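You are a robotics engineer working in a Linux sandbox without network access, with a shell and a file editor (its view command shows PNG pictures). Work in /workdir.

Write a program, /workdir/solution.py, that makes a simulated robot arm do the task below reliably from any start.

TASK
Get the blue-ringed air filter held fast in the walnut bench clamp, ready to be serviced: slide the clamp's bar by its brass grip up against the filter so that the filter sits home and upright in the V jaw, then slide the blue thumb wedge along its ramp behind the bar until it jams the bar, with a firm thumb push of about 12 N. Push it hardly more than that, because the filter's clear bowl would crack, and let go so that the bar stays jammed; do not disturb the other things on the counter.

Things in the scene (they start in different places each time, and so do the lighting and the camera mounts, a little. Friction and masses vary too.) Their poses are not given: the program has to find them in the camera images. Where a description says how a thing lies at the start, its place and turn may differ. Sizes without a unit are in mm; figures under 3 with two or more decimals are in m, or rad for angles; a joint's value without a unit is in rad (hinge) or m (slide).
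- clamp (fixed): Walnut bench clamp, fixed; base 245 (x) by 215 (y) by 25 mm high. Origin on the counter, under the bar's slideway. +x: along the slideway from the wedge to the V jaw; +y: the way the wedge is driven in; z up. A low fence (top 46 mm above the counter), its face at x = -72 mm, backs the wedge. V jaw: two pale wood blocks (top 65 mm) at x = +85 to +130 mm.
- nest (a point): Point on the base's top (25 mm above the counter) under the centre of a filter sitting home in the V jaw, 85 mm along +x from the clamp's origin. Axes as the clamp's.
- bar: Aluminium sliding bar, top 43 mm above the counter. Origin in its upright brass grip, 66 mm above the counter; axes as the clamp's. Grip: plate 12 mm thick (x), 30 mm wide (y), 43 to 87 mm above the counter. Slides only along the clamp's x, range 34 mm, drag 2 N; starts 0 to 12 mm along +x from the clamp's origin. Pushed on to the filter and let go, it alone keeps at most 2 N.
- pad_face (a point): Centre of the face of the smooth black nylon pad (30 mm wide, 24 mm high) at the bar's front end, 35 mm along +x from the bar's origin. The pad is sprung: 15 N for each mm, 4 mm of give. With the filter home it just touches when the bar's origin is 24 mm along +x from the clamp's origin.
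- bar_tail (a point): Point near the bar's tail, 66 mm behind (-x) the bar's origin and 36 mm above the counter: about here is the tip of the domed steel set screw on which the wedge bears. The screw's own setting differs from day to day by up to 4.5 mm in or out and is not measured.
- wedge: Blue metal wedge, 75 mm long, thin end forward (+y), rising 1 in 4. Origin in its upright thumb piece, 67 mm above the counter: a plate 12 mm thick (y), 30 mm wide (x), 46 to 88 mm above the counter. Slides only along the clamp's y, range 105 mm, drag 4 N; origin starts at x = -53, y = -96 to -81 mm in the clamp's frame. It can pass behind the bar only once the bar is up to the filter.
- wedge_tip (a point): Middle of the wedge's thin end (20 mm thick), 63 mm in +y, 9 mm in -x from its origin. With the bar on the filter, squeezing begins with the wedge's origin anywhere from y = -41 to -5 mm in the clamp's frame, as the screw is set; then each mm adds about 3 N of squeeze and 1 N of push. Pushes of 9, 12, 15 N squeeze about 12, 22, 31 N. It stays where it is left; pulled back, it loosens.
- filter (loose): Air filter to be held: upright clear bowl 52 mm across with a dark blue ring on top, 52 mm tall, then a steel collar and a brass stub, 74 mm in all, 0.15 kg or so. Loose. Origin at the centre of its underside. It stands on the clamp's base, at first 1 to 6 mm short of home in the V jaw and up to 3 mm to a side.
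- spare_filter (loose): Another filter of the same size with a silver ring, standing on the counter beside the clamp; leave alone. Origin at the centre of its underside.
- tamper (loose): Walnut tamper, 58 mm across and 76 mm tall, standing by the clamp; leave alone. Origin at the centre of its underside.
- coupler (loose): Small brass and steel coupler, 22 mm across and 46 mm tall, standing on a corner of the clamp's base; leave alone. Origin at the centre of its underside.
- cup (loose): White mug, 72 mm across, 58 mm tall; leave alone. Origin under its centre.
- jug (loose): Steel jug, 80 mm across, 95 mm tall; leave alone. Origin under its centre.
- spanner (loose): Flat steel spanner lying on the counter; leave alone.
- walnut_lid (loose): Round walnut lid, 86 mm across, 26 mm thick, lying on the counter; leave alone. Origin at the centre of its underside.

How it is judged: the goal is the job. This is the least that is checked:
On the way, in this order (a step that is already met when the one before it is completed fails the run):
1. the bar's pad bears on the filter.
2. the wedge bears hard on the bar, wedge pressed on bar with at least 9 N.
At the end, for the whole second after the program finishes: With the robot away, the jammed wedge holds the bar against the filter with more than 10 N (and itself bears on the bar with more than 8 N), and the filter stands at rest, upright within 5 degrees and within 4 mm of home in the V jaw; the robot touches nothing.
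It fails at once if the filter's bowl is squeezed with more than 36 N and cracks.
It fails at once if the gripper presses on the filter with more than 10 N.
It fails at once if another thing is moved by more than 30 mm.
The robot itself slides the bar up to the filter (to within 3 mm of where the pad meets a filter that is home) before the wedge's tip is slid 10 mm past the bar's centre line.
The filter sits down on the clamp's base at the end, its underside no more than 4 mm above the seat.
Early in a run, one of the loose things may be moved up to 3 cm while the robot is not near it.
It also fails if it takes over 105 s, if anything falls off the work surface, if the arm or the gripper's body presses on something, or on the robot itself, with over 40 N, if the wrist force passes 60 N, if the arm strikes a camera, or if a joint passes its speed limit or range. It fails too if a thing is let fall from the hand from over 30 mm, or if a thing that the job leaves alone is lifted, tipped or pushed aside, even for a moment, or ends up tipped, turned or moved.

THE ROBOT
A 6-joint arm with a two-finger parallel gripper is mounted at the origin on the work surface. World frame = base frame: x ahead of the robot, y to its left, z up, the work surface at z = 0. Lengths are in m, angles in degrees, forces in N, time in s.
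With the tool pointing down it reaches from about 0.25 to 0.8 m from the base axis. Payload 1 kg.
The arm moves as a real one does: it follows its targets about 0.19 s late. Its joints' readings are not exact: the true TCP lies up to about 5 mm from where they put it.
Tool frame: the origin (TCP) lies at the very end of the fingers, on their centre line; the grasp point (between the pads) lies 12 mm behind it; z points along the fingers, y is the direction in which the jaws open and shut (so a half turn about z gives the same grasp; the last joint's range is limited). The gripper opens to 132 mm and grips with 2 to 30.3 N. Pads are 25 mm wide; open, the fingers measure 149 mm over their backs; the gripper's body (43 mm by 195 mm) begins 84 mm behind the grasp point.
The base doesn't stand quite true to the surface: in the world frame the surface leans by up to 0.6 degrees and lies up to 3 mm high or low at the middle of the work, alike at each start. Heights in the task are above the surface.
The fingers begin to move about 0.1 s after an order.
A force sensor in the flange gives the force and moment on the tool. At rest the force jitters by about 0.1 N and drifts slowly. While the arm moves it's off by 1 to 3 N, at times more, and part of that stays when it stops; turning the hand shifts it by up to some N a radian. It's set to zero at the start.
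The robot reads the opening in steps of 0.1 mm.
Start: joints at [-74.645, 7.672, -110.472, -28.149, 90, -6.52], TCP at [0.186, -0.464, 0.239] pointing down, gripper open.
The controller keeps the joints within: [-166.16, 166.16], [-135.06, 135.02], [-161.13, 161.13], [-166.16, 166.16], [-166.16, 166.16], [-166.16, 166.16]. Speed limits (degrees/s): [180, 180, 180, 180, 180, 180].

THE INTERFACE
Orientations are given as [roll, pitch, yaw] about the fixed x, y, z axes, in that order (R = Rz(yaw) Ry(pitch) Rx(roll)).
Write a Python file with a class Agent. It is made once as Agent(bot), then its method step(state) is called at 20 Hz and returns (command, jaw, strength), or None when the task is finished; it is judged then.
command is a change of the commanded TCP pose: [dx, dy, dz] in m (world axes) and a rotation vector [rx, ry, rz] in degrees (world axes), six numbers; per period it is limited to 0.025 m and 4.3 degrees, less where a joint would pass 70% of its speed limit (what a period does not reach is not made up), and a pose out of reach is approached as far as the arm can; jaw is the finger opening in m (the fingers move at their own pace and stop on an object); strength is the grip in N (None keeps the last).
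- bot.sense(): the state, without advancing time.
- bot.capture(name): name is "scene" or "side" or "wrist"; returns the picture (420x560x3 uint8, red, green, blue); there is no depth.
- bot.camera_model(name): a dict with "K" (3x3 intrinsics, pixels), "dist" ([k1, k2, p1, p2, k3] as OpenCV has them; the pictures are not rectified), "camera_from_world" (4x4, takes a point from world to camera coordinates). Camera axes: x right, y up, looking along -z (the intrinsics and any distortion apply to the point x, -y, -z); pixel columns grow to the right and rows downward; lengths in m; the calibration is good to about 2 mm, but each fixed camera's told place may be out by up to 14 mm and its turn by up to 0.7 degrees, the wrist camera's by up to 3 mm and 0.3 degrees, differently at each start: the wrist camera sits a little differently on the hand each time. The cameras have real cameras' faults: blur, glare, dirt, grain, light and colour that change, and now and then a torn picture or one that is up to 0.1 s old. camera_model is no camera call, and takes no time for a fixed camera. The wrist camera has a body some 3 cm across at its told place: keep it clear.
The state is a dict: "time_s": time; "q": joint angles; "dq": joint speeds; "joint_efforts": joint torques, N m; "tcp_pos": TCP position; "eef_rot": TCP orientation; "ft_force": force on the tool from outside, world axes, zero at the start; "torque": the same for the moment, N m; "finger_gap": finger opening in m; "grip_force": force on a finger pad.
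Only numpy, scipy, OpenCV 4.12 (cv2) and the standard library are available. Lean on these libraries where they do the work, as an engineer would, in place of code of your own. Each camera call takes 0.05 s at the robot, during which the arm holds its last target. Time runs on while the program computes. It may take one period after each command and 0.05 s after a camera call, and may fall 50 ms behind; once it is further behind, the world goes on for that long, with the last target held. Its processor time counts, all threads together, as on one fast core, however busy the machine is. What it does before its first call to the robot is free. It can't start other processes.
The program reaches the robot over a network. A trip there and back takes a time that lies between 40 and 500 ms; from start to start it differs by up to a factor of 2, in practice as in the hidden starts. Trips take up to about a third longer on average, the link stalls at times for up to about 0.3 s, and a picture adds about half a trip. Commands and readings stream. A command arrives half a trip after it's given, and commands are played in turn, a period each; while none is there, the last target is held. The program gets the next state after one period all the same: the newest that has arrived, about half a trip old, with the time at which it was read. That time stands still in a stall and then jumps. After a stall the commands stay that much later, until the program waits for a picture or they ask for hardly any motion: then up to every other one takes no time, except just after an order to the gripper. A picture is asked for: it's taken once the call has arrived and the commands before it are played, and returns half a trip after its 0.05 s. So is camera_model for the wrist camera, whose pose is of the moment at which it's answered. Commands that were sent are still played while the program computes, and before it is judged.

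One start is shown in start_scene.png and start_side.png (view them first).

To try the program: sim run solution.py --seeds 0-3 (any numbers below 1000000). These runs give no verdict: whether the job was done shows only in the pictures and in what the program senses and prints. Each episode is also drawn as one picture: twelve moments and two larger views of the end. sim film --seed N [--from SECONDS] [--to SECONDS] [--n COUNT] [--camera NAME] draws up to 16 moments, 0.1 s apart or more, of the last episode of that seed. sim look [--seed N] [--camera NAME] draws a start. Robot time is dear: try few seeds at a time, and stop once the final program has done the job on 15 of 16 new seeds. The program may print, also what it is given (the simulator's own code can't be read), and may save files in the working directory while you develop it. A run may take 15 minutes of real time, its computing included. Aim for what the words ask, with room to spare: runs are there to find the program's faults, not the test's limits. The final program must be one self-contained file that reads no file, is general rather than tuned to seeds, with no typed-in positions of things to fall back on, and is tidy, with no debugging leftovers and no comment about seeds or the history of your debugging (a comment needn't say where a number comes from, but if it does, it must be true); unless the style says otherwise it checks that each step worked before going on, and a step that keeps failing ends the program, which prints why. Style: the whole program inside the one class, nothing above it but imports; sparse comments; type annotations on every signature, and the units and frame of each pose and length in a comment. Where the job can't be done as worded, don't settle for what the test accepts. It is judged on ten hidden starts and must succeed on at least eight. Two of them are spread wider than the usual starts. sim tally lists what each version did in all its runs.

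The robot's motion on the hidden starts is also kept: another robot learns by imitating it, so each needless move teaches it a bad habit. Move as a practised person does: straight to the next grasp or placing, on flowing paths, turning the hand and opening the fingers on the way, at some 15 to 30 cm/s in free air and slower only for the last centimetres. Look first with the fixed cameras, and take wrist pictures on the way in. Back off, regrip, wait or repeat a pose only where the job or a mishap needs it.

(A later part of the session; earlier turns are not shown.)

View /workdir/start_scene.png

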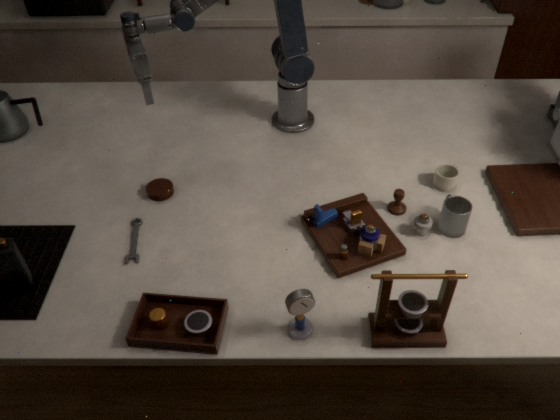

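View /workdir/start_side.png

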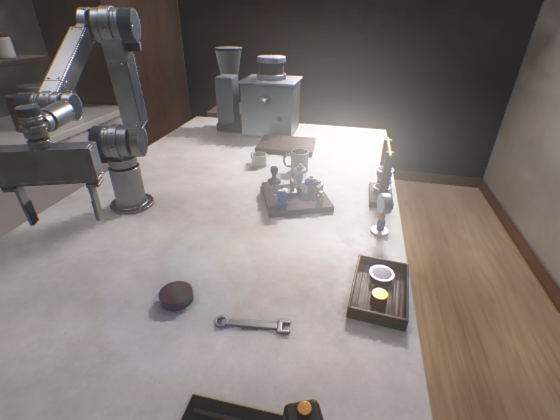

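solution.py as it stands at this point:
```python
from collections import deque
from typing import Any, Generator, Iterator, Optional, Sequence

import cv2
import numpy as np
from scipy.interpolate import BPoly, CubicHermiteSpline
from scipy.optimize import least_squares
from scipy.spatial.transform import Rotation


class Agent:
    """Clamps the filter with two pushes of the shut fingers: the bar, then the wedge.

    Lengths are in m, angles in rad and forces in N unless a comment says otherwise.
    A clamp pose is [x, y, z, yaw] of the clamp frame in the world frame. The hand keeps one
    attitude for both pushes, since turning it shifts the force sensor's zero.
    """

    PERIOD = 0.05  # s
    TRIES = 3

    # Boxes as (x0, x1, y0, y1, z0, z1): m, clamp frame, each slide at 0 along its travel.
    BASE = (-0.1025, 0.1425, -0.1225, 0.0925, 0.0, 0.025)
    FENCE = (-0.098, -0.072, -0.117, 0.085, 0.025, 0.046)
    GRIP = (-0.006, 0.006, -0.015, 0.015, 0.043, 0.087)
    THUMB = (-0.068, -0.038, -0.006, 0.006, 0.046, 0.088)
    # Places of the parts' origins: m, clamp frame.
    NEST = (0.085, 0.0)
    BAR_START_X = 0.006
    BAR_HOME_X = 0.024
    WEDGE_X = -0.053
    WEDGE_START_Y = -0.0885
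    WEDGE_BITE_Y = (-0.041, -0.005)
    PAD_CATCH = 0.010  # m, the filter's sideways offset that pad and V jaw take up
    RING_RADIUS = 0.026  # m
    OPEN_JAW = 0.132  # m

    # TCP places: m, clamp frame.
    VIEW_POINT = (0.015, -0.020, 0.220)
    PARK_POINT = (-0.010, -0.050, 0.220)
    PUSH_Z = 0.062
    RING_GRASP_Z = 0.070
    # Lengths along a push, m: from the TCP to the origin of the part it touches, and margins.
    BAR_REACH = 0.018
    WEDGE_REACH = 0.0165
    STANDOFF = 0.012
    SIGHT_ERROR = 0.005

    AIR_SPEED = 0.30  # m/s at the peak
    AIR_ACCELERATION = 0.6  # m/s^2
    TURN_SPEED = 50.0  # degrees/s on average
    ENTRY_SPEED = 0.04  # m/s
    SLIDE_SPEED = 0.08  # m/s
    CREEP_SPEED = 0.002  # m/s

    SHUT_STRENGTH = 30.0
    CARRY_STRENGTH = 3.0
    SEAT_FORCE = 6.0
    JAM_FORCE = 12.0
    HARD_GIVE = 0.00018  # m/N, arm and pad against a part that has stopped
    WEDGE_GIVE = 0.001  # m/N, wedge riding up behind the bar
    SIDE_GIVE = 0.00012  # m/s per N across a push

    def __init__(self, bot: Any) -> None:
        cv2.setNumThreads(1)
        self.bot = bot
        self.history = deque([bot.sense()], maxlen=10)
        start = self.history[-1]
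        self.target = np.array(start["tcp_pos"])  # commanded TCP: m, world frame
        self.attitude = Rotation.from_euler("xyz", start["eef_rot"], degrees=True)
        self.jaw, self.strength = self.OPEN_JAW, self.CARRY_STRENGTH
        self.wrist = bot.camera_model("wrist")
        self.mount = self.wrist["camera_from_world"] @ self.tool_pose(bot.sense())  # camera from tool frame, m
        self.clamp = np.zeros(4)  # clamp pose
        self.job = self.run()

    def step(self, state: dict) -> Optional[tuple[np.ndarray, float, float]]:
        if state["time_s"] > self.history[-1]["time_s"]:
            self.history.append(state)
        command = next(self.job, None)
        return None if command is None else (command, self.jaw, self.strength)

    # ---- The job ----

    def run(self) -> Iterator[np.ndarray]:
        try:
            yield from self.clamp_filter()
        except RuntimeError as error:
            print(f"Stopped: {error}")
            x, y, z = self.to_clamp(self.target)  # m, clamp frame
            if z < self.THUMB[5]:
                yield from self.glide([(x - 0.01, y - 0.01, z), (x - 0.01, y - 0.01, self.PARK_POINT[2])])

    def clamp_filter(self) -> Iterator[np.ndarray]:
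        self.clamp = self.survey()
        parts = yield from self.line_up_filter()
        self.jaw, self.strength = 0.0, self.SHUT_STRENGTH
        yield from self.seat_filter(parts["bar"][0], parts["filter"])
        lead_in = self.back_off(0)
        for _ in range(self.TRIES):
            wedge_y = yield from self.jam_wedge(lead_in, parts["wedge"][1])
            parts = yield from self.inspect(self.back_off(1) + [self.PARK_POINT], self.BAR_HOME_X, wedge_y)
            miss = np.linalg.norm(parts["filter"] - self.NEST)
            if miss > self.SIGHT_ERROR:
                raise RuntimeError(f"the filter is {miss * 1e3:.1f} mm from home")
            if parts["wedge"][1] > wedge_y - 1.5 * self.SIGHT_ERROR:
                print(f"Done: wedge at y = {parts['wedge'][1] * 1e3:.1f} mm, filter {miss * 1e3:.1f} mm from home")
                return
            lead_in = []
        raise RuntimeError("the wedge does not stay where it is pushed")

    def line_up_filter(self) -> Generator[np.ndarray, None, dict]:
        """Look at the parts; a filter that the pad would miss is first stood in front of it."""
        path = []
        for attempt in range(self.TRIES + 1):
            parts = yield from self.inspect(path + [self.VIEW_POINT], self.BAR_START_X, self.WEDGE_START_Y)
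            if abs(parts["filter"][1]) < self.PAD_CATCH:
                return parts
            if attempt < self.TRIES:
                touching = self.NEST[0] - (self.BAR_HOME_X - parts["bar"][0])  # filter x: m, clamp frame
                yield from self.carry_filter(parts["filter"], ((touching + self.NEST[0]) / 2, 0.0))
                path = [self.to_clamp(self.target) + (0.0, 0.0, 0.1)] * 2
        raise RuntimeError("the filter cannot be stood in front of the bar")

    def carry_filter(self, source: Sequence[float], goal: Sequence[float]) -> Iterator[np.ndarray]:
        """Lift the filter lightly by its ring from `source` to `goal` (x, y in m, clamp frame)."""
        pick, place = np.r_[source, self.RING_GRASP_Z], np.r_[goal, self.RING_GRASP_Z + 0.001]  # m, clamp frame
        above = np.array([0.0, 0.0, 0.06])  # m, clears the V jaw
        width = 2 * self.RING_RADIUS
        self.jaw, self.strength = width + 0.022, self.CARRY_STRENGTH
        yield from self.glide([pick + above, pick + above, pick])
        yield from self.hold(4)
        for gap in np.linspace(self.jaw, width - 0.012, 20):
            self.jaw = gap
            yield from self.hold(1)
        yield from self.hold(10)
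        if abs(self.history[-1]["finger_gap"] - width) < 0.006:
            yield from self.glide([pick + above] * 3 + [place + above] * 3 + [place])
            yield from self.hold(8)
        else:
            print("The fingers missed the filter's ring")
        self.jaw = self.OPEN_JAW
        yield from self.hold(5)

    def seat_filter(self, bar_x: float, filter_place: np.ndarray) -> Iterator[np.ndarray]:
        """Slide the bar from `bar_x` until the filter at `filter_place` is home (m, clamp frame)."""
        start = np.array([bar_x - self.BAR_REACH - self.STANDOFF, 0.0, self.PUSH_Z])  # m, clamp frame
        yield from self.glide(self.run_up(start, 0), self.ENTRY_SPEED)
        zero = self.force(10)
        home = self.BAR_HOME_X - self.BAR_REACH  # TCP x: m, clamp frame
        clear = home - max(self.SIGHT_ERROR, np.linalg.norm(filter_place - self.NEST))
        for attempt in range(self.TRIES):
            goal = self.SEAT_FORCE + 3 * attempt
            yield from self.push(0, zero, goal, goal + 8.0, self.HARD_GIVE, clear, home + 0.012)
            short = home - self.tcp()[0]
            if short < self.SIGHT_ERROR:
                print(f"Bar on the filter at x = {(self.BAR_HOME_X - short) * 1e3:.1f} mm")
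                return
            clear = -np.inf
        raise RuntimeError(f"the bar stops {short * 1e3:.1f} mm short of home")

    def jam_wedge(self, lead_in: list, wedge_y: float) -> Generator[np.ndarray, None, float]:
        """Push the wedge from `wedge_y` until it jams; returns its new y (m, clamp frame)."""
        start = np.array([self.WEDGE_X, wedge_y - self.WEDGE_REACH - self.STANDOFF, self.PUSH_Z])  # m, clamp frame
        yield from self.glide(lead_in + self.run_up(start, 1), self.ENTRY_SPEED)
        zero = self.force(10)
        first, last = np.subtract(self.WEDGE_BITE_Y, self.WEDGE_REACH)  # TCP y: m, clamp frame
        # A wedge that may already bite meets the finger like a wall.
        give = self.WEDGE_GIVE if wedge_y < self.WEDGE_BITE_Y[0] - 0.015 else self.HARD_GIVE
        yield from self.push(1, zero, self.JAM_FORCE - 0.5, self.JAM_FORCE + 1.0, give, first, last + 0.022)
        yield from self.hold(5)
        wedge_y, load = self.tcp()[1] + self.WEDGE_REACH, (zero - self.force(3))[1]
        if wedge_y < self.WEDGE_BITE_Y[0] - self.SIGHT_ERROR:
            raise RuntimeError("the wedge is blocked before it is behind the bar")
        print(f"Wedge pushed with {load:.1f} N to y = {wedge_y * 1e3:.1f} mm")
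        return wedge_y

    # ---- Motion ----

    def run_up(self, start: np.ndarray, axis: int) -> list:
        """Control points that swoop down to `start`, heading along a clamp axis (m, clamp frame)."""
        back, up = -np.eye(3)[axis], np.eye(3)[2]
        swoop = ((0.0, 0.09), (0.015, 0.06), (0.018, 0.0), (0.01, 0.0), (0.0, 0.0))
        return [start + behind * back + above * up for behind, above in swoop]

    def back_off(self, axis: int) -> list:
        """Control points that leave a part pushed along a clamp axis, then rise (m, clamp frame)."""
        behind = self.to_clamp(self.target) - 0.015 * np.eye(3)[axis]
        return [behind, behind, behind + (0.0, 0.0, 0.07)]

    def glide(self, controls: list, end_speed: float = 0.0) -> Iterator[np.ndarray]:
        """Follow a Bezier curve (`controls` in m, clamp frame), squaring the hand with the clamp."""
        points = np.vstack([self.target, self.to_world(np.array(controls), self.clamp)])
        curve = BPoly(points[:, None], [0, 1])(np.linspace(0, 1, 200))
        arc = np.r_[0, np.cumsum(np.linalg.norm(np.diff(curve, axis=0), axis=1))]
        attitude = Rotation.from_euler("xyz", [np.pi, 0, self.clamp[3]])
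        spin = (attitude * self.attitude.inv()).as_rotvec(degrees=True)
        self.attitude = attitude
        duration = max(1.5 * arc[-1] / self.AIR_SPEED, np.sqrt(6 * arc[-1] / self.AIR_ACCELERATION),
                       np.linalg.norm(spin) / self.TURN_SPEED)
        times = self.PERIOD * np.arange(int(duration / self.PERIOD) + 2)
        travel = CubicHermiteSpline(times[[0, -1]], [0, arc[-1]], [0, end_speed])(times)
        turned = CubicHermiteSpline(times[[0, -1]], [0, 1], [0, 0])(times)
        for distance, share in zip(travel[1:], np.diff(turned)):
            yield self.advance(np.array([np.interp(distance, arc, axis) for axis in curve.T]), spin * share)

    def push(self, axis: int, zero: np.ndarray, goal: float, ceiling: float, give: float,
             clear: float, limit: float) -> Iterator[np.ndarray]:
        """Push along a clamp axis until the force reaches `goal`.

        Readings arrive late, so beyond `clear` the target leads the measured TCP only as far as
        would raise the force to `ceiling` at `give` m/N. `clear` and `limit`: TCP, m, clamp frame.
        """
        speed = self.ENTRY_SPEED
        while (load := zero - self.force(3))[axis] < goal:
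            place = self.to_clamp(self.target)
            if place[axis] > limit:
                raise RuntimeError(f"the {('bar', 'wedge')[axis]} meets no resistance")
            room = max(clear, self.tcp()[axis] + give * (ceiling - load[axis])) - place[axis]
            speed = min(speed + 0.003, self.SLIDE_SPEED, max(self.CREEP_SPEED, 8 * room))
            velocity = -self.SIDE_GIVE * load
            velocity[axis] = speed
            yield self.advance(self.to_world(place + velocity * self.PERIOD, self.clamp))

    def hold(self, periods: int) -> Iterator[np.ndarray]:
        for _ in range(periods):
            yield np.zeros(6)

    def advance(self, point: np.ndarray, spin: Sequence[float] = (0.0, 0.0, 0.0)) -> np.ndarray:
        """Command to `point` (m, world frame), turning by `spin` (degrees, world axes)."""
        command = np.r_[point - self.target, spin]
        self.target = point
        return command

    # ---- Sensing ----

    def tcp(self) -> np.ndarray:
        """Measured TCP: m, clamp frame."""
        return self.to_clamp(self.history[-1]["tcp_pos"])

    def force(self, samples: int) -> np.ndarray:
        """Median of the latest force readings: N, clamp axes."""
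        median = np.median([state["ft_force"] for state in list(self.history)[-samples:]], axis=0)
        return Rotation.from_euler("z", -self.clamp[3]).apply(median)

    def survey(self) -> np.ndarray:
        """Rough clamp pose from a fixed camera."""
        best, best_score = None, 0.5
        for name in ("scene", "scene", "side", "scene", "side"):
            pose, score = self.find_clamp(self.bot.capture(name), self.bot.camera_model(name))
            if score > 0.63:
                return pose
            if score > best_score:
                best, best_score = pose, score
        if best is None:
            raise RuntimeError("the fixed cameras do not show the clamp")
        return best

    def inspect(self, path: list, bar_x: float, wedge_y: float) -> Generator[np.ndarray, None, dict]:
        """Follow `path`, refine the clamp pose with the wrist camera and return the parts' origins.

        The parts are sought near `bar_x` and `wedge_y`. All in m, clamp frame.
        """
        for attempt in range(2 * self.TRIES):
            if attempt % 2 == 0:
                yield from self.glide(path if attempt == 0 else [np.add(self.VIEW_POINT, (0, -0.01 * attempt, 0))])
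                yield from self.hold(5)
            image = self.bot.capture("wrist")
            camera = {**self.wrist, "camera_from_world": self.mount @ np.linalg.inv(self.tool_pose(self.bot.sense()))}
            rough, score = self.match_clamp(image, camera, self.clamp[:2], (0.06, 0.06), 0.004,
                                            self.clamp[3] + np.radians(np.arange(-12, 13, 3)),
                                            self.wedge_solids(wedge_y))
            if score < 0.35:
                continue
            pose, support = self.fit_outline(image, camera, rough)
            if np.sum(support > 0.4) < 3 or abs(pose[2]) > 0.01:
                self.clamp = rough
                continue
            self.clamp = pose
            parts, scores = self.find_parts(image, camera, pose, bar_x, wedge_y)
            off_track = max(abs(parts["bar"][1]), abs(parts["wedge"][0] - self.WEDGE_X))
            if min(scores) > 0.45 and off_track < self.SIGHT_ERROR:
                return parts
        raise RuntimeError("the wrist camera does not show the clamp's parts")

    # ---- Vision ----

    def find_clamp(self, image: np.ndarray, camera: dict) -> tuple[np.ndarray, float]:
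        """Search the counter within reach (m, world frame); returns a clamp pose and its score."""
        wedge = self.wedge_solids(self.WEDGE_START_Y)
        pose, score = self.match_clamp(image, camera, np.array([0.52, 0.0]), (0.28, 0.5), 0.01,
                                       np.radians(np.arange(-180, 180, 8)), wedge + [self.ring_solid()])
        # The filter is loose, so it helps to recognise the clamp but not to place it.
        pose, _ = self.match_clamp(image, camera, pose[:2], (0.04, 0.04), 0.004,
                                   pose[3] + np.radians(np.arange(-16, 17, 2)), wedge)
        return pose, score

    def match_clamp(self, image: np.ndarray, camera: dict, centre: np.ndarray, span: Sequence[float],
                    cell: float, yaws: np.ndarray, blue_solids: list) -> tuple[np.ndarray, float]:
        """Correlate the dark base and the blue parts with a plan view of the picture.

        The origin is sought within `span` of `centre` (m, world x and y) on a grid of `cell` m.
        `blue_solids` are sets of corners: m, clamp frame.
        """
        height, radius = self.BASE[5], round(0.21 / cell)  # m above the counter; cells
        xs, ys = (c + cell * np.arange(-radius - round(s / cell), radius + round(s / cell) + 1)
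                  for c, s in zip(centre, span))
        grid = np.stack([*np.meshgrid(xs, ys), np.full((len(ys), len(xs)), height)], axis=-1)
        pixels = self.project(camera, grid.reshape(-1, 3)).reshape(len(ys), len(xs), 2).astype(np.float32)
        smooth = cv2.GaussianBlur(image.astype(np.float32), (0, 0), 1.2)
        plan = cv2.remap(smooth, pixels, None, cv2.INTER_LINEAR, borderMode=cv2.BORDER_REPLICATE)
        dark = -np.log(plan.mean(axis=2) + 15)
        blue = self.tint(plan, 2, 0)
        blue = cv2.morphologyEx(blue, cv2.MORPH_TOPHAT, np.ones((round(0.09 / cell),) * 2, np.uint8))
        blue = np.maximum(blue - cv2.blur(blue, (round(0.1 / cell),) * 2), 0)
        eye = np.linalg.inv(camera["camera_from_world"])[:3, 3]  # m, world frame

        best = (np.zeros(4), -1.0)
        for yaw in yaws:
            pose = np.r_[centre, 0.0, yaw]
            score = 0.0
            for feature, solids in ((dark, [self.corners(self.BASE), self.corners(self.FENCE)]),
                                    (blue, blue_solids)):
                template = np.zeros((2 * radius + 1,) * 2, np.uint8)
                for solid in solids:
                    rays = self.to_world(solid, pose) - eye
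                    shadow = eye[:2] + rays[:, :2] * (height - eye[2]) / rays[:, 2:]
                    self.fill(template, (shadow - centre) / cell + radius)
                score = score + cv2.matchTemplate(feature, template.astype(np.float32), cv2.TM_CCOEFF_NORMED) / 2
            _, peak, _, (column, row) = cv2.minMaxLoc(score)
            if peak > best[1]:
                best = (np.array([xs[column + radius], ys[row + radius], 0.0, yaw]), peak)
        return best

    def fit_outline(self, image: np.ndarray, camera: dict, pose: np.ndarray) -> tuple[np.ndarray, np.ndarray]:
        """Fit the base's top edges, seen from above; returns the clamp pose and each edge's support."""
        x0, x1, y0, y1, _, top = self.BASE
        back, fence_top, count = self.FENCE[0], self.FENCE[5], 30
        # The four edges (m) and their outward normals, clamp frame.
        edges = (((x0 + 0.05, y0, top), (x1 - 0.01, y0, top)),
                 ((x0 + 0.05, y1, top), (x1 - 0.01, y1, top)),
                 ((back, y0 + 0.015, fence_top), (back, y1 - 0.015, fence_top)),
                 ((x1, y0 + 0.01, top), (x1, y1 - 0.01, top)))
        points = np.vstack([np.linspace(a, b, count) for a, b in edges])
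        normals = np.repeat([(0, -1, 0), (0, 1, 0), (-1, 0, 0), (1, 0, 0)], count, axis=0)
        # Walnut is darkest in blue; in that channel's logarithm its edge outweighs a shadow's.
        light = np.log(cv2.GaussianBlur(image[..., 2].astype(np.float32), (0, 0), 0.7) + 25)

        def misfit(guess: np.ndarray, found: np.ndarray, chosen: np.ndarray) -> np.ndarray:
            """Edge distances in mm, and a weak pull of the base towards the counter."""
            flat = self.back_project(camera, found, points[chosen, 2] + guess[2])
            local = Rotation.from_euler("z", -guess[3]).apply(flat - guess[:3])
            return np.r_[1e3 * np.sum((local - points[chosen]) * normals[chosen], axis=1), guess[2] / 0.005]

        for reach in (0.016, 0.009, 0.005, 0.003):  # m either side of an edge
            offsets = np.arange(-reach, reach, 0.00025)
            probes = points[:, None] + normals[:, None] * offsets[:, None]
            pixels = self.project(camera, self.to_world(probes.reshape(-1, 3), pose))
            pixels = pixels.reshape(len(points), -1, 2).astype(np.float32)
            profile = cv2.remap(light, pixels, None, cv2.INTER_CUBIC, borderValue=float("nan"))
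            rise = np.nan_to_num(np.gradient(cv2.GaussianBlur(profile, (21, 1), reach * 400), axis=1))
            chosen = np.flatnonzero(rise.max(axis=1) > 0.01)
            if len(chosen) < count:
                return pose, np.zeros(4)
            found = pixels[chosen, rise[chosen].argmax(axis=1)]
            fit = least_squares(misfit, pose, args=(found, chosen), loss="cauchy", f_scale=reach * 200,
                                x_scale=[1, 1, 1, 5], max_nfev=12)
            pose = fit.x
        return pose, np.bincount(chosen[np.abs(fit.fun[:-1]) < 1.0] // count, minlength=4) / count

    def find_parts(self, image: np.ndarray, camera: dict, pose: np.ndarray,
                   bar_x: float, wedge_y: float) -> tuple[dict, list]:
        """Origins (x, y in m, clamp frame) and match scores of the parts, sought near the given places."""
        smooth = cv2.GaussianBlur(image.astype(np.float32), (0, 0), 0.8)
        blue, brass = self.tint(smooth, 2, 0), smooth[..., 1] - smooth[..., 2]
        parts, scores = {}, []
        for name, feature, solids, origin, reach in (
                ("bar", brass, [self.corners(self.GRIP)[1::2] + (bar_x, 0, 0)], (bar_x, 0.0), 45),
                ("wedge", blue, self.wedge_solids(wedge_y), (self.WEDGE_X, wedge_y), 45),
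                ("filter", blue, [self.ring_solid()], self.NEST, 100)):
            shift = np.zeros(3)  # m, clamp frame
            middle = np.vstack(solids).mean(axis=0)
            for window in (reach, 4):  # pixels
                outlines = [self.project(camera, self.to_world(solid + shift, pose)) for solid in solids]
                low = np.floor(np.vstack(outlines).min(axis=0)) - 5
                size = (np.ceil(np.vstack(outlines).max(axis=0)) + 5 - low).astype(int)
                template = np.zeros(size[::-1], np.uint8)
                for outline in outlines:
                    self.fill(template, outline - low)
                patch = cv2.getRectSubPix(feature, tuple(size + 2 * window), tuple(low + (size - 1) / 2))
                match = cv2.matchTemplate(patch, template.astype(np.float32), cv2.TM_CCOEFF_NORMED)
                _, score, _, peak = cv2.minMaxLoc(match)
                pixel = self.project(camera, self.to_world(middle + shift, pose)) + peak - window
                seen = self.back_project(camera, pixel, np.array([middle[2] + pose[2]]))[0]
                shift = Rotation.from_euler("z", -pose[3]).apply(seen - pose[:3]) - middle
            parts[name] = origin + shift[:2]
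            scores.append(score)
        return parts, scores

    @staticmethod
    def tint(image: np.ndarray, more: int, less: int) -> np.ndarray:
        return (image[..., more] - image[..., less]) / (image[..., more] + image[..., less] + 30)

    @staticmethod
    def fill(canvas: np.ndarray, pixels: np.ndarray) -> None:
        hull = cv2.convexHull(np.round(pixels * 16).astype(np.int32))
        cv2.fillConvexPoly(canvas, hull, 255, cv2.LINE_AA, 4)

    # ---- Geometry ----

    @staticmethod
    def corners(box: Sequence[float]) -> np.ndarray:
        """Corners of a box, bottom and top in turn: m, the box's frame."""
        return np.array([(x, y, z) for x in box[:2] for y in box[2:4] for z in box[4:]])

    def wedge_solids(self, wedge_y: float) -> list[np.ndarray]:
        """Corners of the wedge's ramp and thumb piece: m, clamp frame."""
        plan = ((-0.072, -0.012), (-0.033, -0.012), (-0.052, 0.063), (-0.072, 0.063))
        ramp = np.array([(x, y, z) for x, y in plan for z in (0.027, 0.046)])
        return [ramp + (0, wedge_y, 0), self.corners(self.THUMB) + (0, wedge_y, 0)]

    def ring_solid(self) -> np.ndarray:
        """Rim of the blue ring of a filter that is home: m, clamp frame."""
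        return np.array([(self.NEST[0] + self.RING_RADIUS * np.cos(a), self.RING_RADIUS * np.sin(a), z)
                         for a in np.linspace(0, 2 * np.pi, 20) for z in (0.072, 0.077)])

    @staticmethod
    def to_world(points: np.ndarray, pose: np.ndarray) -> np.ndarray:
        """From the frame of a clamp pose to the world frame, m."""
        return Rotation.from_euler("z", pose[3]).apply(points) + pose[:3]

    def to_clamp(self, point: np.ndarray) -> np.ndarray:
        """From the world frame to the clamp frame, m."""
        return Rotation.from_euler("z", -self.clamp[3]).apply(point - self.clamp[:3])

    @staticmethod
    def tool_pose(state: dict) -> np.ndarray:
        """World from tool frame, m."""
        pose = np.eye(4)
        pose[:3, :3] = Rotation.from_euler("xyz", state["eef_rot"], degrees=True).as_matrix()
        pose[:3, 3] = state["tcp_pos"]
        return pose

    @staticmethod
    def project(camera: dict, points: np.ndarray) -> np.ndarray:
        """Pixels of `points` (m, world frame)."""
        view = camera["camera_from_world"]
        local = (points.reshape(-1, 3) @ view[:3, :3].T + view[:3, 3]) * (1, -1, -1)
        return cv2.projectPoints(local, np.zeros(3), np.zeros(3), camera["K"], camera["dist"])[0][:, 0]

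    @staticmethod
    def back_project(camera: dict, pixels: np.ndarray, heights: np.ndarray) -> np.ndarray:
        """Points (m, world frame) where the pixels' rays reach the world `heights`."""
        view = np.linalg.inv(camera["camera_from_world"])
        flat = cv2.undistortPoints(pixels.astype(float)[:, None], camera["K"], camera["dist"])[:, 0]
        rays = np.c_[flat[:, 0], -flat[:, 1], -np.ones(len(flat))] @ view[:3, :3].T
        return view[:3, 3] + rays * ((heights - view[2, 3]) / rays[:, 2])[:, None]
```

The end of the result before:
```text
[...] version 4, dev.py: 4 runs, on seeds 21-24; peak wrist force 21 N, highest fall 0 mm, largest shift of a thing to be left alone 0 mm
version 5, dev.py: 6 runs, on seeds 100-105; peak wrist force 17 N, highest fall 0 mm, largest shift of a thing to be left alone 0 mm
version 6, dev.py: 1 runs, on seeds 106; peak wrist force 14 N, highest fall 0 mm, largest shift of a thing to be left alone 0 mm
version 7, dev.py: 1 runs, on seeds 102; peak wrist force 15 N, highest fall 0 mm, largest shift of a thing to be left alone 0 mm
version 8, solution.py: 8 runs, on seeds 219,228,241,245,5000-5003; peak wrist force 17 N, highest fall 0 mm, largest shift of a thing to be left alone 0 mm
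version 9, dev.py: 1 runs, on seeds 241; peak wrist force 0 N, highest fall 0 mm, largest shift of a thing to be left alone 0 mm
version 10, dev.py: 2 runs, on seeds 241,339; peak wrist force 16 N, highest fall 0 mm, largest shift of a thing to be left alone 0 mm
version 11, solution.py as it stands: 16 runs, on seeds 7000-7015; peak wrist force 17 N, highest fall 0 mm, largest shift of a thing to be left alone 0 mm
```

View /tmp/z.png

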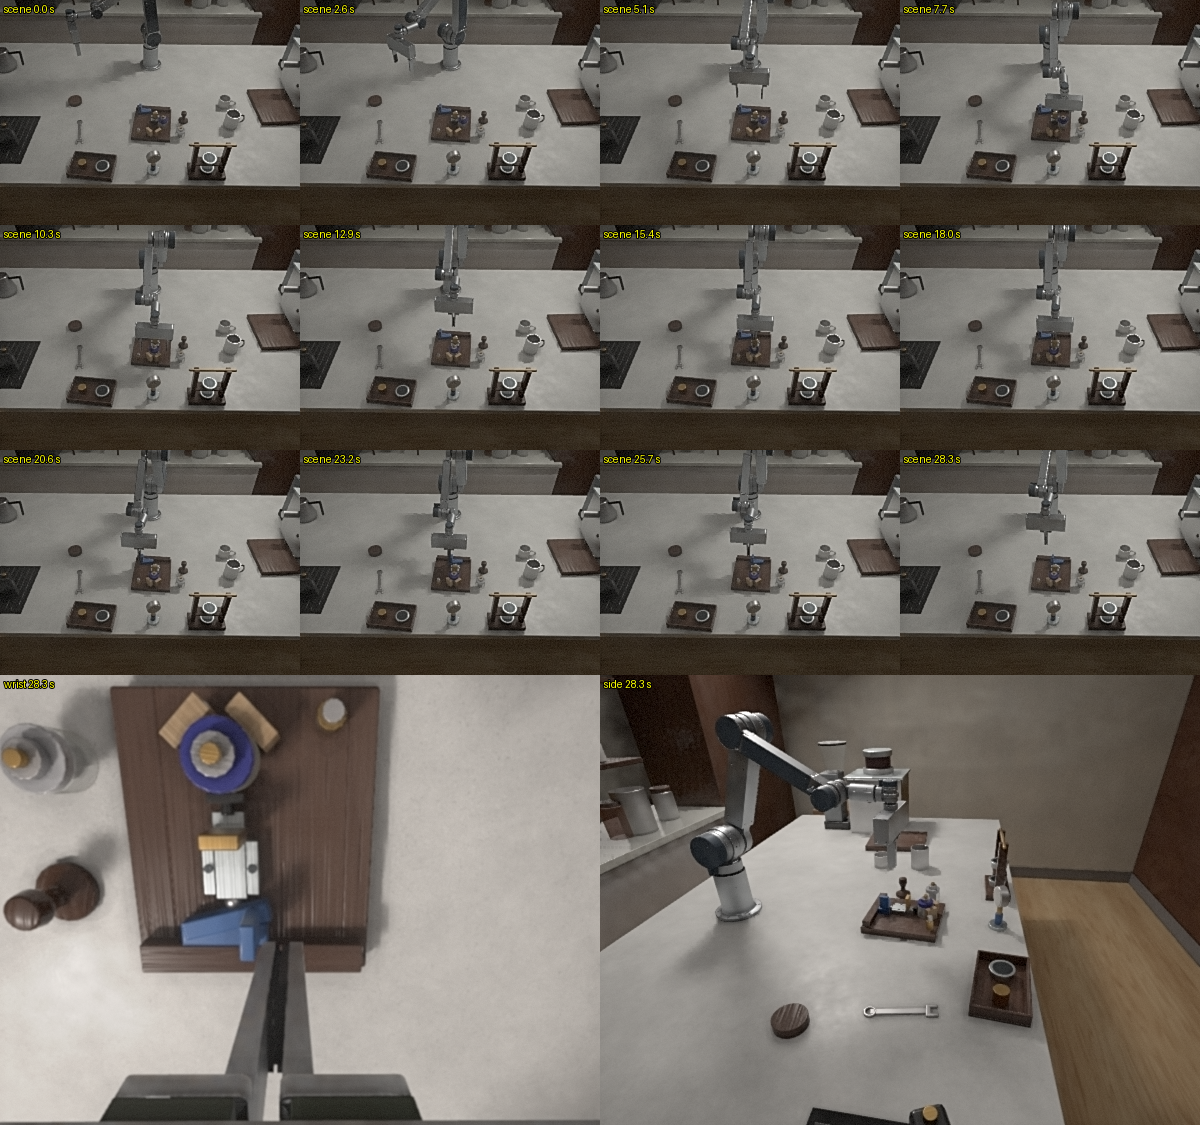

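```bash
cd /workdir; cat solution.py devtail.py > dev.py; sim run dev.py --seeds 7009 | grep -v match; python3 - <<'E'
import pickle,glob,os,cv2,numpy as np
d=pickle.load(open(max(glob.glob('data/r_*'),key=os.path.getmtime),'rb'))
ims=[p[1] for p in d['pics'] if p[0]=='wrist']
t=[cv2.cvtColor(np.clip(128+300*((i[...,2]-i[...,0].astype(float))/(i[...,2].astype(float)+i[...,0]+30)),0,255).astype(np.uint8),cv2.COLOR_GRAY2BGR) for i in ims]
cv2.imwrite('/tmp/z.png',cv2.vconcat([cv2.hconcat([i[:,:,::-1] for i in ims]),cv2.hconcat(t)]))
E
```

View /tmp/z.png

```text
seed 7009: ran (19.14 s, 0.19 s of it while the program computed)
  peaks (forces smoothed over 0.04 s; joint_speed as a share of its limit): {'wrist_N': 12.92, 'joint_speed': 0.21}
  printed:
      fit [598.3  23.    2.7  19.7] [1.  1.  1.  0.8]
      parts [[4.4, 1.7], [-51.1, -93.1], [82.7, -1.4]] [0.85 0.94 0.69]
    Bar on the filter at x = 26.1 mm
    Wedge pushed with 11.8 N to y = 0.6 mm
      fit [597.8  21.6   3.2  19.6] [1.   1.   0.77 0.73]
      parts [[27.8, 0.6], [-51.0, -3.2], [87.2, 1.4]] [0.88 0.92 0.66]
    Done: wedge at y = -3.2 mm, filter 2.6 mm from home
    /workdir/data/r_214291270.pkl
seed 7009 drawn, picture: /workdir/pics/film_51_7009.png
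1 run
```

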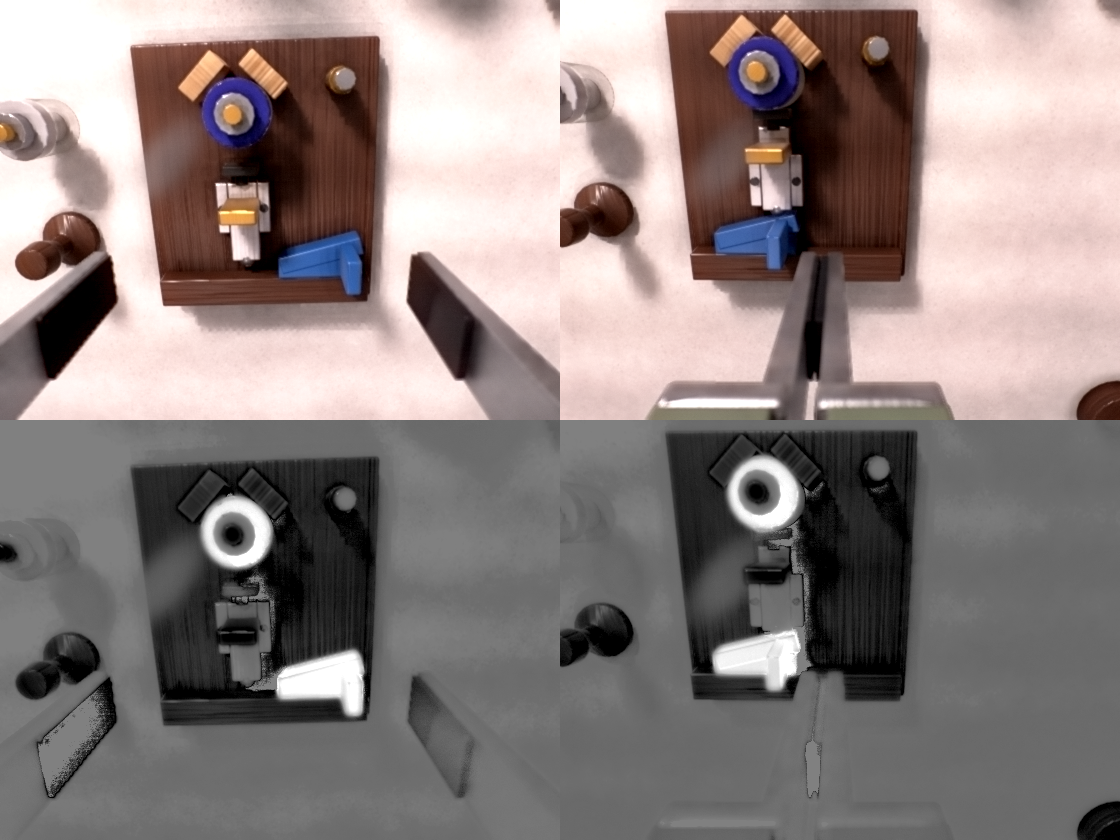

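```bash
cd /workdir; cat > /tmp/g.py <<'E'
import sys,pickle,glob,cv2,numpy as np
sys.path.insert(0,'/workdir')
from solution import Agent
np.set_printoptions(precision=2,suppress=True,linewidth=200)
A=Agent.__new__(Agent);rng=np.random.default_rng(0);bad=n=0
for f in sorted(glob.glob('data/r_*')):
    d=pickle.load(open(f,'rb'));L=d['log'];c=L[-1][2];W=[p for p in d['pics'] if p[0]=='wrist']
    for k,(_,im,st,_) in enumerate([W[0],W[-1]]):
        if k and len(L)<150: continue
        cam={**d['wrist'],'camera_from_world':d['mount']@np.linalg.inv(A.tool_pose(st))}
        p,sup=A.fit_outline(im,cam,c);a=((.006,-.088),(.024,-.015))[k];parts,sc=A.find_parts(im,cam,p,*a)
        if len(sys.argv)>1: print(k,[(v*1e3).round(1).tolist() for v in parts.values()],np.round(sc,2))
        for _ in range(15):
            Y,X=np.mgrid[:420,:560];u,v,s=rng.uniform(140,380),rng.uniform(40,260),rng.uniform(15,40)
            w=(rng.uniform(.2,.6)*np.exp(-((X-u)**2+(Y-v)**2)/2/s/s))[...,None]
            q,s2=A.find_parts((im*(1-w)+w*np.median(im[:,450:],axis=(0,1))).astype(np.uint8),cam,p,*a)
            n+=1;bad+=max(np.linalg.norm(q[j]-parts[j]) for j in q)>.003 or min(s2)<.45
print('smudged pictures misread',bad,'of',n)
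E
python3 /tmp/g.py
python3 - <<'E'
s=open('solution.py').read()
def rep(a,b):
    global s
    assert s.count(a)==1,a
    s=s.replace(a,b)
rep('''                    self.fill(template, outline - low)
''','''                    self.fill(template, outline - low)
                if name == "filter":
                    collar = self.to_world(self.disc(self.COLLAR) + shift, pose)  # m, world frame
                    self.fill(template, self.project(camera, collar) - low, 0)
                template = template.astype(np.float32)
''')
rep('''                match = cv2.matchTemplate(patch, template.astype(np.float32), cv2.TM_CCOEFF_NORMED)
                _, score, _, peak = cv2.minMaxLoc(match)
''','''                # The peak goes by contrast: normalised, a faint smear on the lens can match as well.
                peak = cv2.minMaxLoc(cv2.matchTemplate(patch, template, cv2.TM_CCOEFF))[3]
                score = cv2.matchTemplate(patch, template, cv2.TM_CCOEFF_NORMED)[peak[::-1]]
''')
rep("pixels: np.ndarray) -> None:","pixels: np.ndarray, value: int = 255) -> None:");rep("hull, 255,","hull, value,")
a=s.index("    def ring_solid");b=s.index("    @staticmethod\n    def to_world")
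s=s[:a]+'''    def disc(self, size: Sequence[float]) -> np.ndarray:
        """Rims of a round part of a filter that is home: m, clamp frame."""
        return np.array([(self.NEST[0] + size[0] * np.cos(a), size[0] * np.sin(a), z)
                         for a in np.linspace(0, 2 * np.pi, 20) for z in size[1:]])

'''+s[b:]
s=s.replace("self.ring_solid()","self.disc(self.RING)")
rep("    RING_RADIUS = 0.026  # m\n","");rep("self.RING_RADIUS","self.RING[0]")
rep("    # Places of the parts' origins","""    # Round parts of the filter as (radius, z0, z1): m, clamp frame.
    RING = (0.026, 0.072, 0.077)
    COLLAR = (0.015, 0.077, 0.087)
    # Places of the parts' origins""")
open('solution.py','w').write(s)
E
python3 /tmp/g.py v; awk 'length>120{print FILENAME": "FNR}' solution.py; ls -t pics/*7009*; python3 -c "
import cv2,glob,os
f=sorted(glob.glob('pics/*_7009.png'),key=os.path.getmtime)[0];cv2.imwrite('/tmp/z.png',cv2.imread(f)[675:])"
```

View /tmp/z.png

```text
smudged pictures misread 32 of 525
0 [[2.6, 0.9], [-50.9, -89.8], [82.7, 0.8]] [0.81 0.9  0.87]
1 [[27.2, 0.7], [-51.0, -16.0], [86.5, 0.7]] [0.86 0.71 0.87]
0 [[6.7, -0.8], [-52.8, -84.4], [83.7, 2.4]] [0.85 0.93 0.89]
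1 [[26.4, -0.8], [-52.0, 2.7], [85.8, -0.0]] [0.81 0.77 0.89]
0 [[4.3, 1.7], [-52.0, -92.7], [83.5, 2.4]] [0.84 0.94 0.85]
1 [[27.1, 2.2], [-53.0, -26.0], [87.2, 2.2]] [0.87 0.84 0.83]
0 [[3.6, 0.1], [-53.0, -88.9], [83.5, 3.1]] [0.81 0.94 0.89]
1 [[26.3, 1.4], [-54.0, -6.6], [86.5, 1.5]] [0.87 0.92 0.85]
0 [[2.7, 1.6], [-52.9, -92.7], [83.4, 4.6]] [0.81 0.92 0.85]
1 [[25.5, 3.0], [-53.0, -7.7], [86.4, 2.2]] [0.84 0.91 0.84]
0 [[5.9, 1.6], [-53.8, -94.6], [82.6, 4.6]] [0.84 0.93 0.89]
1 [[26.4, 2.3], [-54.0, -23.4], [86.5, 2.3]] [0.85 0.75 0.85]
0 [[10.0, 0.6], [-54.0, -92.7], [83.5, 0.8]] [0.84 0.95 0.89]
1 [[26.3, 1.4], [-53.0, -27.8], [86.4, 1.4]] [0.85 0.85 0.86]
0 [[1.1, -0.7], [-54.0, -89.9], [85.0, -0.0]] [0.83 0.88 0.89]
1 [[25.5, -0.1], [-53.0, -14.1], [86.4, 0.7]] [0.89 0.9  0.88]
0 [[4.4, 1.7], [-50.9, -86.1], [85.0, -0.0]] [0.83 0.92 0.89]
1 [[27.8, 2.1], [-52.0, -20.5], [87.9, 2.1]] [0.9  0.89 0.85]
0 [[6.8, 1.6], [-53.0, -82.4], [82.0, 4.0]] [0.84 0.93 0.89]
1 [[26.3, 3.0], [-53.0, -6.7], [87.2, 2.2]] [0.87 0.93 0.87]
0 [[6.8, -0.0], [-53.0, -85.2], [82.0, 1.6]] [0.82 0.9  0.89]
1 [[25.5, 0.7], [-53.0, -30.5], [86.4, 0.7]] [0.86 0.87 0.86]
0 [[4.4, 0.8], [-53.0, -88.0], [82.8, -0.7]] [0.84 0.94 0.89]
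1 [[26.3, 0.7], [-53.0, -25.0], [86.4, 0.7]] [0.88 0.9  0.85]
0 [[11.6, 0.7], [-51.9, -92.6], [85.0, -0.0]] [0.84 0.94 0.88]
1 [[27.1, 1.4], [-53.0, 1.6], [87.2, 2.2]] [0.86 0.91 0.85]
0 [[10.8, 0.6], [-54.0, -92.7], [83.5, 0.8]] [0.85 0.95 0.89]
1 [[26.3, 1.4], [-53.0, -28.7], [86.5, 1.4]] [0.86 0.85 0.86]
0 [[3.7, 1.2], [-52.5, -84.4], [64.6, -39.2]] [0.88 0.92 0.85]
0 [[9.9, 1.3], [-53.2, -94.3], [59.9, 40.9]] [0.88 0.94 0.85]
1 [[26.3, 1.4], [-53.0, -4.0], [87.2, 1.4]] [0.85 0.92 0.85]
0 [[3.6, 1.0], [-51.8, -84.3], [64.5, -38.8]] [0.85 0.92 0.88]
1 [[26.3, 0.6], [-52.1, -30.5], [86.4, 1.4]] [0.85 0.88 0.86]
0 [[3.6, 0.9], [-51.2, -93.5], [82.7, -1.4]] [0.83 0.94 0.89]
1 [[27.8, 1.4], [-52.1, -1.3], [87.2, 2.2]] [0.88 0.91 0.86]
smudged pictures misread 5 of 525
pics/film_51_7009.png
pics/film_50_7009.png
```

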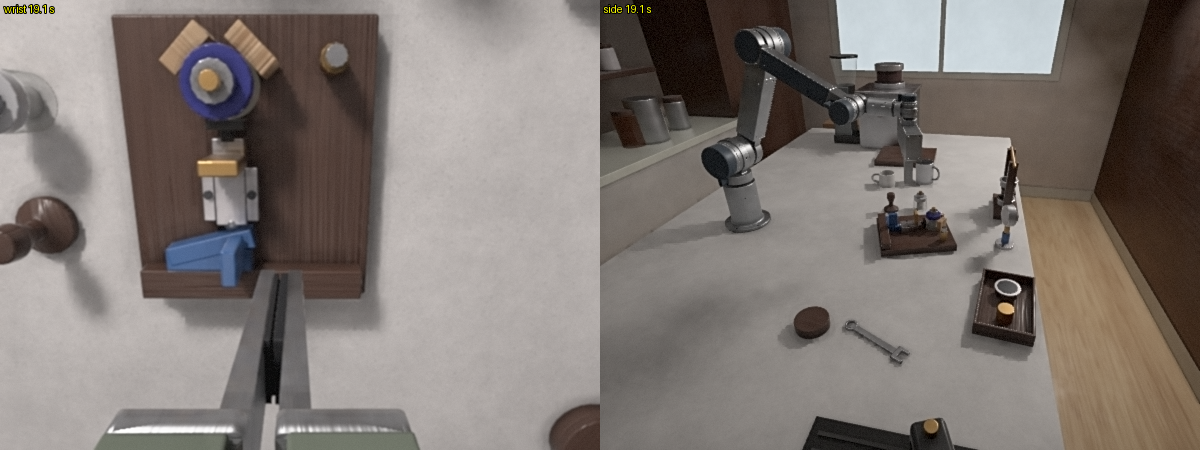

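```bash
cd /workdir; sed -i 's/BASE = (-0.1025, 0.1425, -0.1225, 0.0925/BASE = (-0.1035, 0.1415, -0.1235, 0.0915/; s/FENCE = (-0.098, -0.072, -0.117, 0.085/FENCE = (-0.099, -0.072, -0.118, 0.084/' solution.py; sim run solution.py --seeds 9000-9007 | grep -v -e drawn -e printed;  sim run solution.py --seeds 9008-9015 | grep -v -e drawn -e printed; sim tally solution.py | tail -1
python3 -c "
import cv2,glob,os
V=[cv2.resize(cv2.imread(max(glob.glob('pics/*_%d.png'%s),key=os.path.getmtime))[675:1025,50:450],None,fx=1,fy=1) for s in range(9000,9016)]
cv2.imwrite('/tmp/z.png',cv2.vconcat([cv2.hconcat(V[i:i+4]) for i in range(0,16,4)]))"
```

View /tmp/z.png

```text
seed 9000: ran (17.37 s, 0.18 s of it while the program computed)
  peaks (forces smoothed over 0.04 s; joint_speed as a share of its limit): {'wrist_N': 15.03, 'joint_speed': 0.2}
    Bar on the filter at x = 27.0 mm
    Wedge pushed with 11.8 N to y = -17.5 mm
    Done: wedge at y = -18.4 mm, filter 1.6 mm from home
seed 9001: ran (18.64 s, 0.17 s of it while the program computed)
  peaks (forces smoothed over 0.04 s; joint_speed as a share of its limit): {'wrist_N': 14.22, 'joint_speed': 0.23}
    Bar on the filter at x = 23.8 mm
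    Wedge pushed with 11.8 N to y = -9.8 mm
    Done: wedge at y = -8.0 mm, filter 1.0 mm from home
seed 9002: ran (17.64 s, 0.17 s of it while the program computed)
  peaks (forces smoothed over 0.04 s; joint_speed as a share of its limit): {'wrist_N': 14.02, 'joint_speed': 0.2}
    Bar on the filter at x = 22.6 mm
    Wedge pushed with 12.0 N to y = -15.9 mm
    Done: wedge at y = -17.7 mm, filter 1.7 mm from home
seed 9003: ran (16.67 s, 0.17 s of it while the program computed)
  peaks (forces smoothed over 0.04 s; joint_speed as a share of its limit): {'wrist_N': 15.18, 'joint_speed': 0.2}
    Bar on the filter at x = 22.7 mm
    Wedge pushed with 12.1 N to y = -23.4 mm
    Done: wedge at y = -25.2 mm, filter 0.7 mm from home
seed 9004: ran (17.78 s, 0.17 s of it while the program computed)
  peaks (forces smoothed over 0.04 s; joint_speed as a share of its limit): {'wrist_N': 13.77, 'joint_speed': 0.21}
    Bar on the filter at x = 26.0 mm
    Wedge pushed with 11.8 N to y = -9.8 mm
    Done: wedge at y = -10.7 mm, filter 1.0 mm from home
seed 9005: ran (18.44 s, 0.17 s of it while the program computed)
  peaks (forces smoothed over 0.04 s; joint_speed as a share of its limit): {'wrist_N': 15.28, 'joint_speed': 0.21}
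    Bar on the filter at x = 21.4 mm
    Wedge pushed with 11.5 N to y = -10.9 mm
    Done: wedge at y = -13.6 mm, filter 1.0 mm from home
seed 9006: ran (17.02 s, 0.17 s of it while the program computed)
  peaks (forces smoothed over 0.04 s; joint_speed as a share of its limit): {'wrist_N': 14.82, 'joint_speed': 0.2}
    Bar on the filter at x = 26.3 mm
    Wedge pushed with 11.4 N to y = -35.2 mm
    Done: wedge at y = -34.3 mm, filter 0.7 mm from home
seed 9007: ran (18.17 s, 0.17 s of it while the program computed)
  peaks (forces smoothed over 0.04 s; joint_speed as a share of its limit): {'wrist_N': 13.67, 'joint_speed': 0.21}
    Bar on the filter at x = 22.6 mm
    Wedge pushed with 12.2 N to y = -4.9 mm
    Done: wedge at y = -7.5 mm, filter 0.0 mm from home
8 run
seed 9008: ran (17.93 s, 0.19 s of it while the program computed)
  peaks (forces smoothed over 0.04 s; joint_speed as a share of its limit): {'wrist_N': 14.38, 'joint_speed': 0.23}
    Bar on the filter at x = 23.1 mm
    Wedge pushed with 11.9 N to y = -15.8 mm
    Done: wedge at y = -15.7 mm, filter 0.8 mm from home
seed 9009: ran (17.7 s, 0.18 s of it while the program computed)
  peaks (forces smoothed over 0.04 s; joint_speed as a share of its limit): {'wrist_N': 15.22, 'joint_speed': 0.18}
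    Bar on the filter at x = 21.1 mm
    Wedge pushed with 11.5 N to y = 2.6 mm
    Done: wedge at y = 2.7 mm, filter 0.7 mm from home
seed 9010: ran (18.5 s, 0.19 s of it while the program computed)
  peaks (forces smoothed over 0.04 s; joint_speed as a share of its limit): {'wrist_N': 15.59, 'joint_speed': 0.21}
    Bar on the filter at x = 26.2 mm
    Wedge pushed with 12.0 N to y = -12.6 mm
    Done: wedge at y = -13.5 mm, filter 1.6 mm from home
seed 9011: ran (18.59 s, 0.18 s of it while the program computed)
  peaks (forces smoothed over 0.04 s; joint_speed as a share of its limit): {'wrist_N': 14.51, 'joint_speed': 0.2}
    Bar on the filter at x = 25.4 mm
    Wedge pushed with 11.5 N to y = -25.2 mm
    Done: wedge at y = -26.9 mm, filter 1.7 mm from home
seed 9012: ran (19.52 s, 0.16 s of it while the program computed)
  peaks (forces smoothed over 0.04 s; joint_speed as a share of its limit): {'wrist_N': 15.34, 'joint_speed': 0.22}
    Bar on the filter at x = 24.6 mm
    Wedge pushed with 11.6 N to y = -9.8 mm
    Done: wedge at y = -9.8 mm, filter 1.6 mm from home
seed 9013: ran (18.12 s, 0.17 s of it while the program computed)
  peaks (forces smoothed over 0.04 s; joint_speed as a share of its limit): {'wrist_N': 13.64, 'joint_speed': 0.23}
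    Bar on the filter at x = 25.5 mm
    Wedge pushed with 12.1 N to y = -14.2 mm
    Done: wedge at y = -11.5 mm, filter 2.0 mm from home
seed 9014: ran (17.67 s, 0.17 s of it while the program computed)
  peaks (forces smoothed over 0.04 s; joint_speed as a share of its limit): {'wrist_N': 12.76, 'joint_speed': 0.22}
    Bar on the filter at x = 23.2 mm
    Wedge pushed with 11.5 N to y = -21.5 mm
    Done: wedge at y = -20.6 mm, filter 1.0 mm from home
seed 9015: ran (18.02 s, 0.16 s of it while the program computed)
  peaks (forces smoothed over 0.04 s; joint_speed as a share of its limit): {'wrist_N': 14.45, 'joint_speed': 0.17}
    Bar on the filter at x = 24.3 mm
    Wedge pushed with 11.3 N to y = -6.2 mm
    Done: wedge at y = -6.1 mm, filter 1.6 mm from home
8 run
version 13, solution.py as it stands: 16 runs, on seeds 9000-9015; peak wrist force 16 N, highest fall 0 mm, largest shift of a thing to be left alone 0 mm
```

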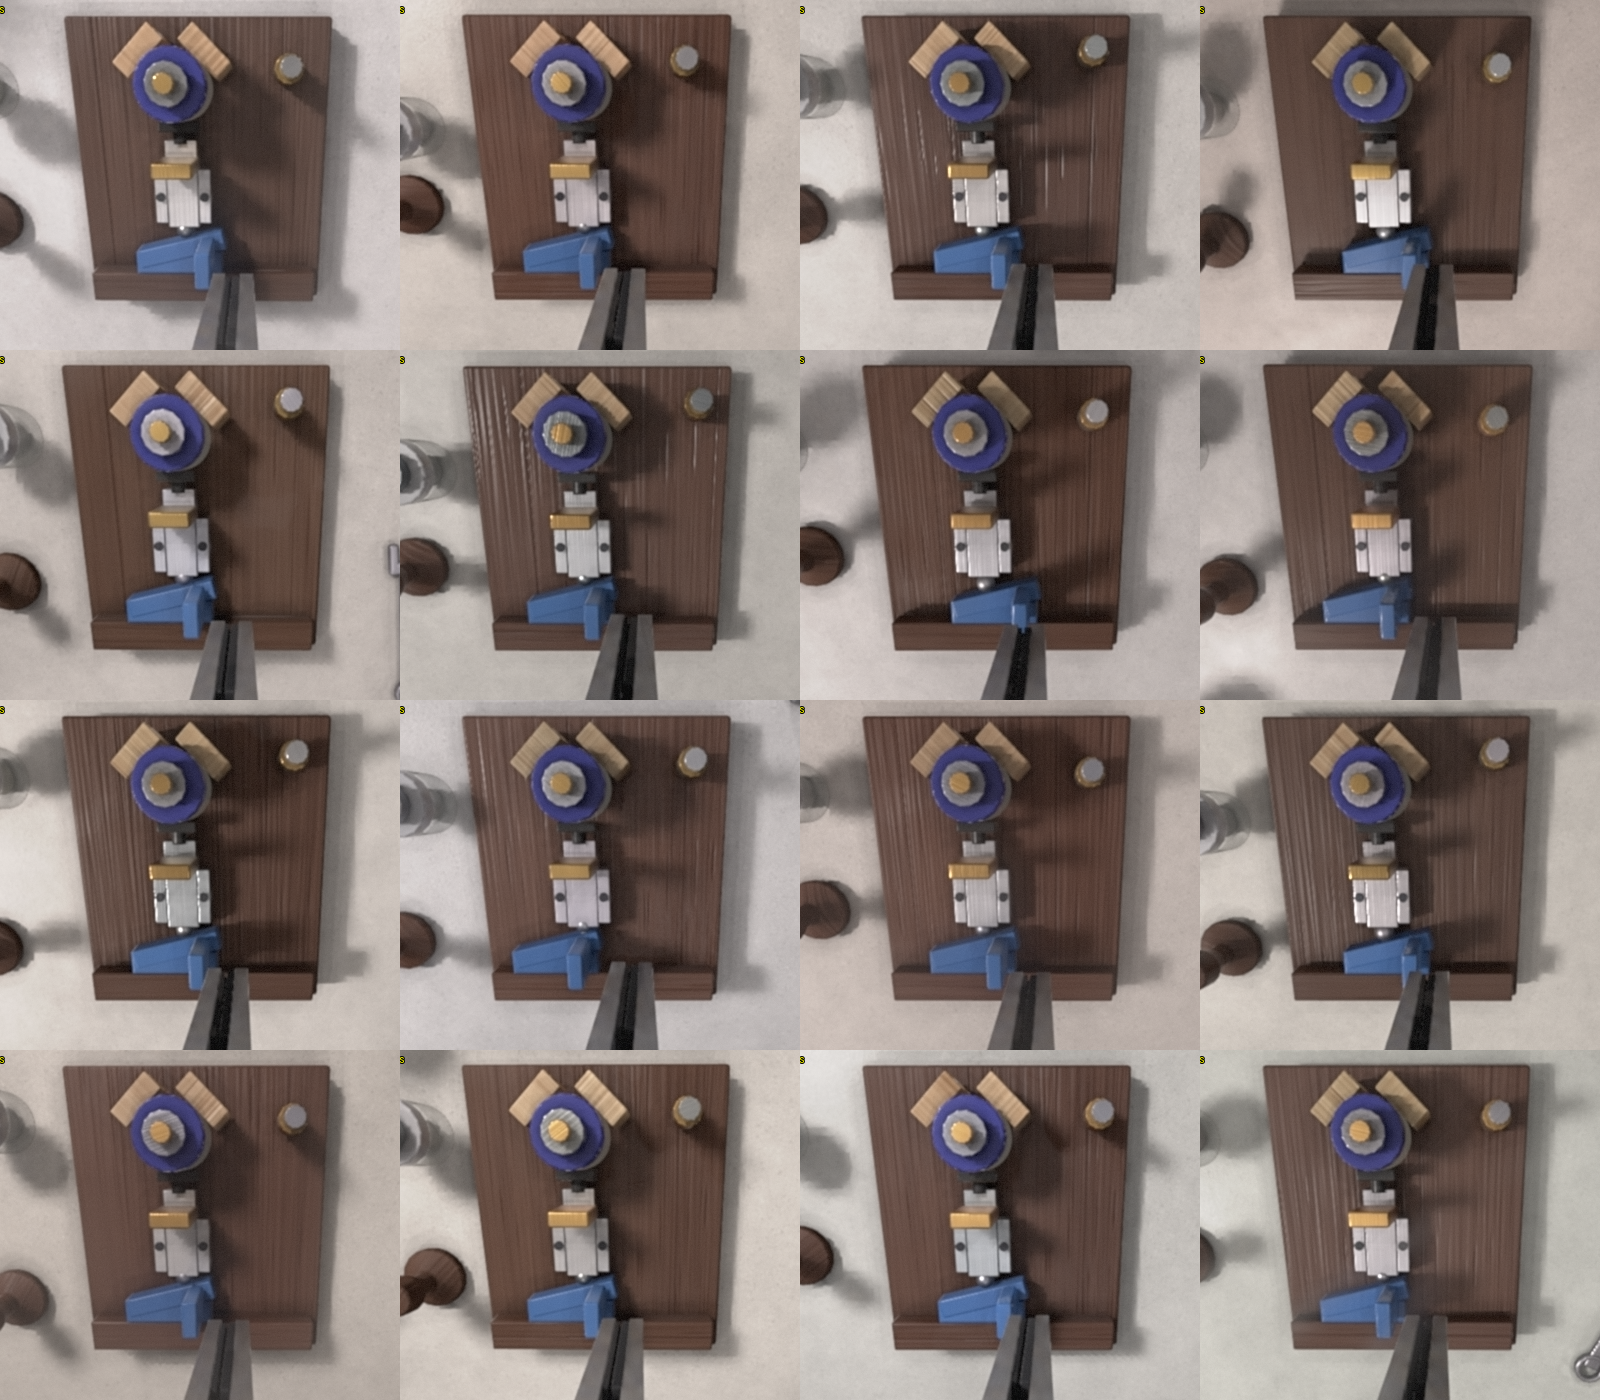

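```bash
cd /workdir; python3 - <<'E'
from solution import *
A=Agent.__new__(Agent);A.clamp=np.zeros(4);A.attitude=Rotation.from_euler('x',np.pi);A.target=np.array(A.VIEW_POINT);A.history=deque([{'finger_gap':.0519}])
print(len(list(A.carry_filter((.065,-.039),(.075,0)))),A.target,A.jaw,A.strength)
E
grep -n -i -E "seed|debug|pickle|open\(" solution.py; wc -l solution.py; rm -rf dev.py devtail.py probe.py probe2.py __pycache__; ls
```

```text
98 [0.075 0.    0.071] 0.132 3.0
464 solution.py
data
pics
solution.py
start_scene.png
start_side.png
```

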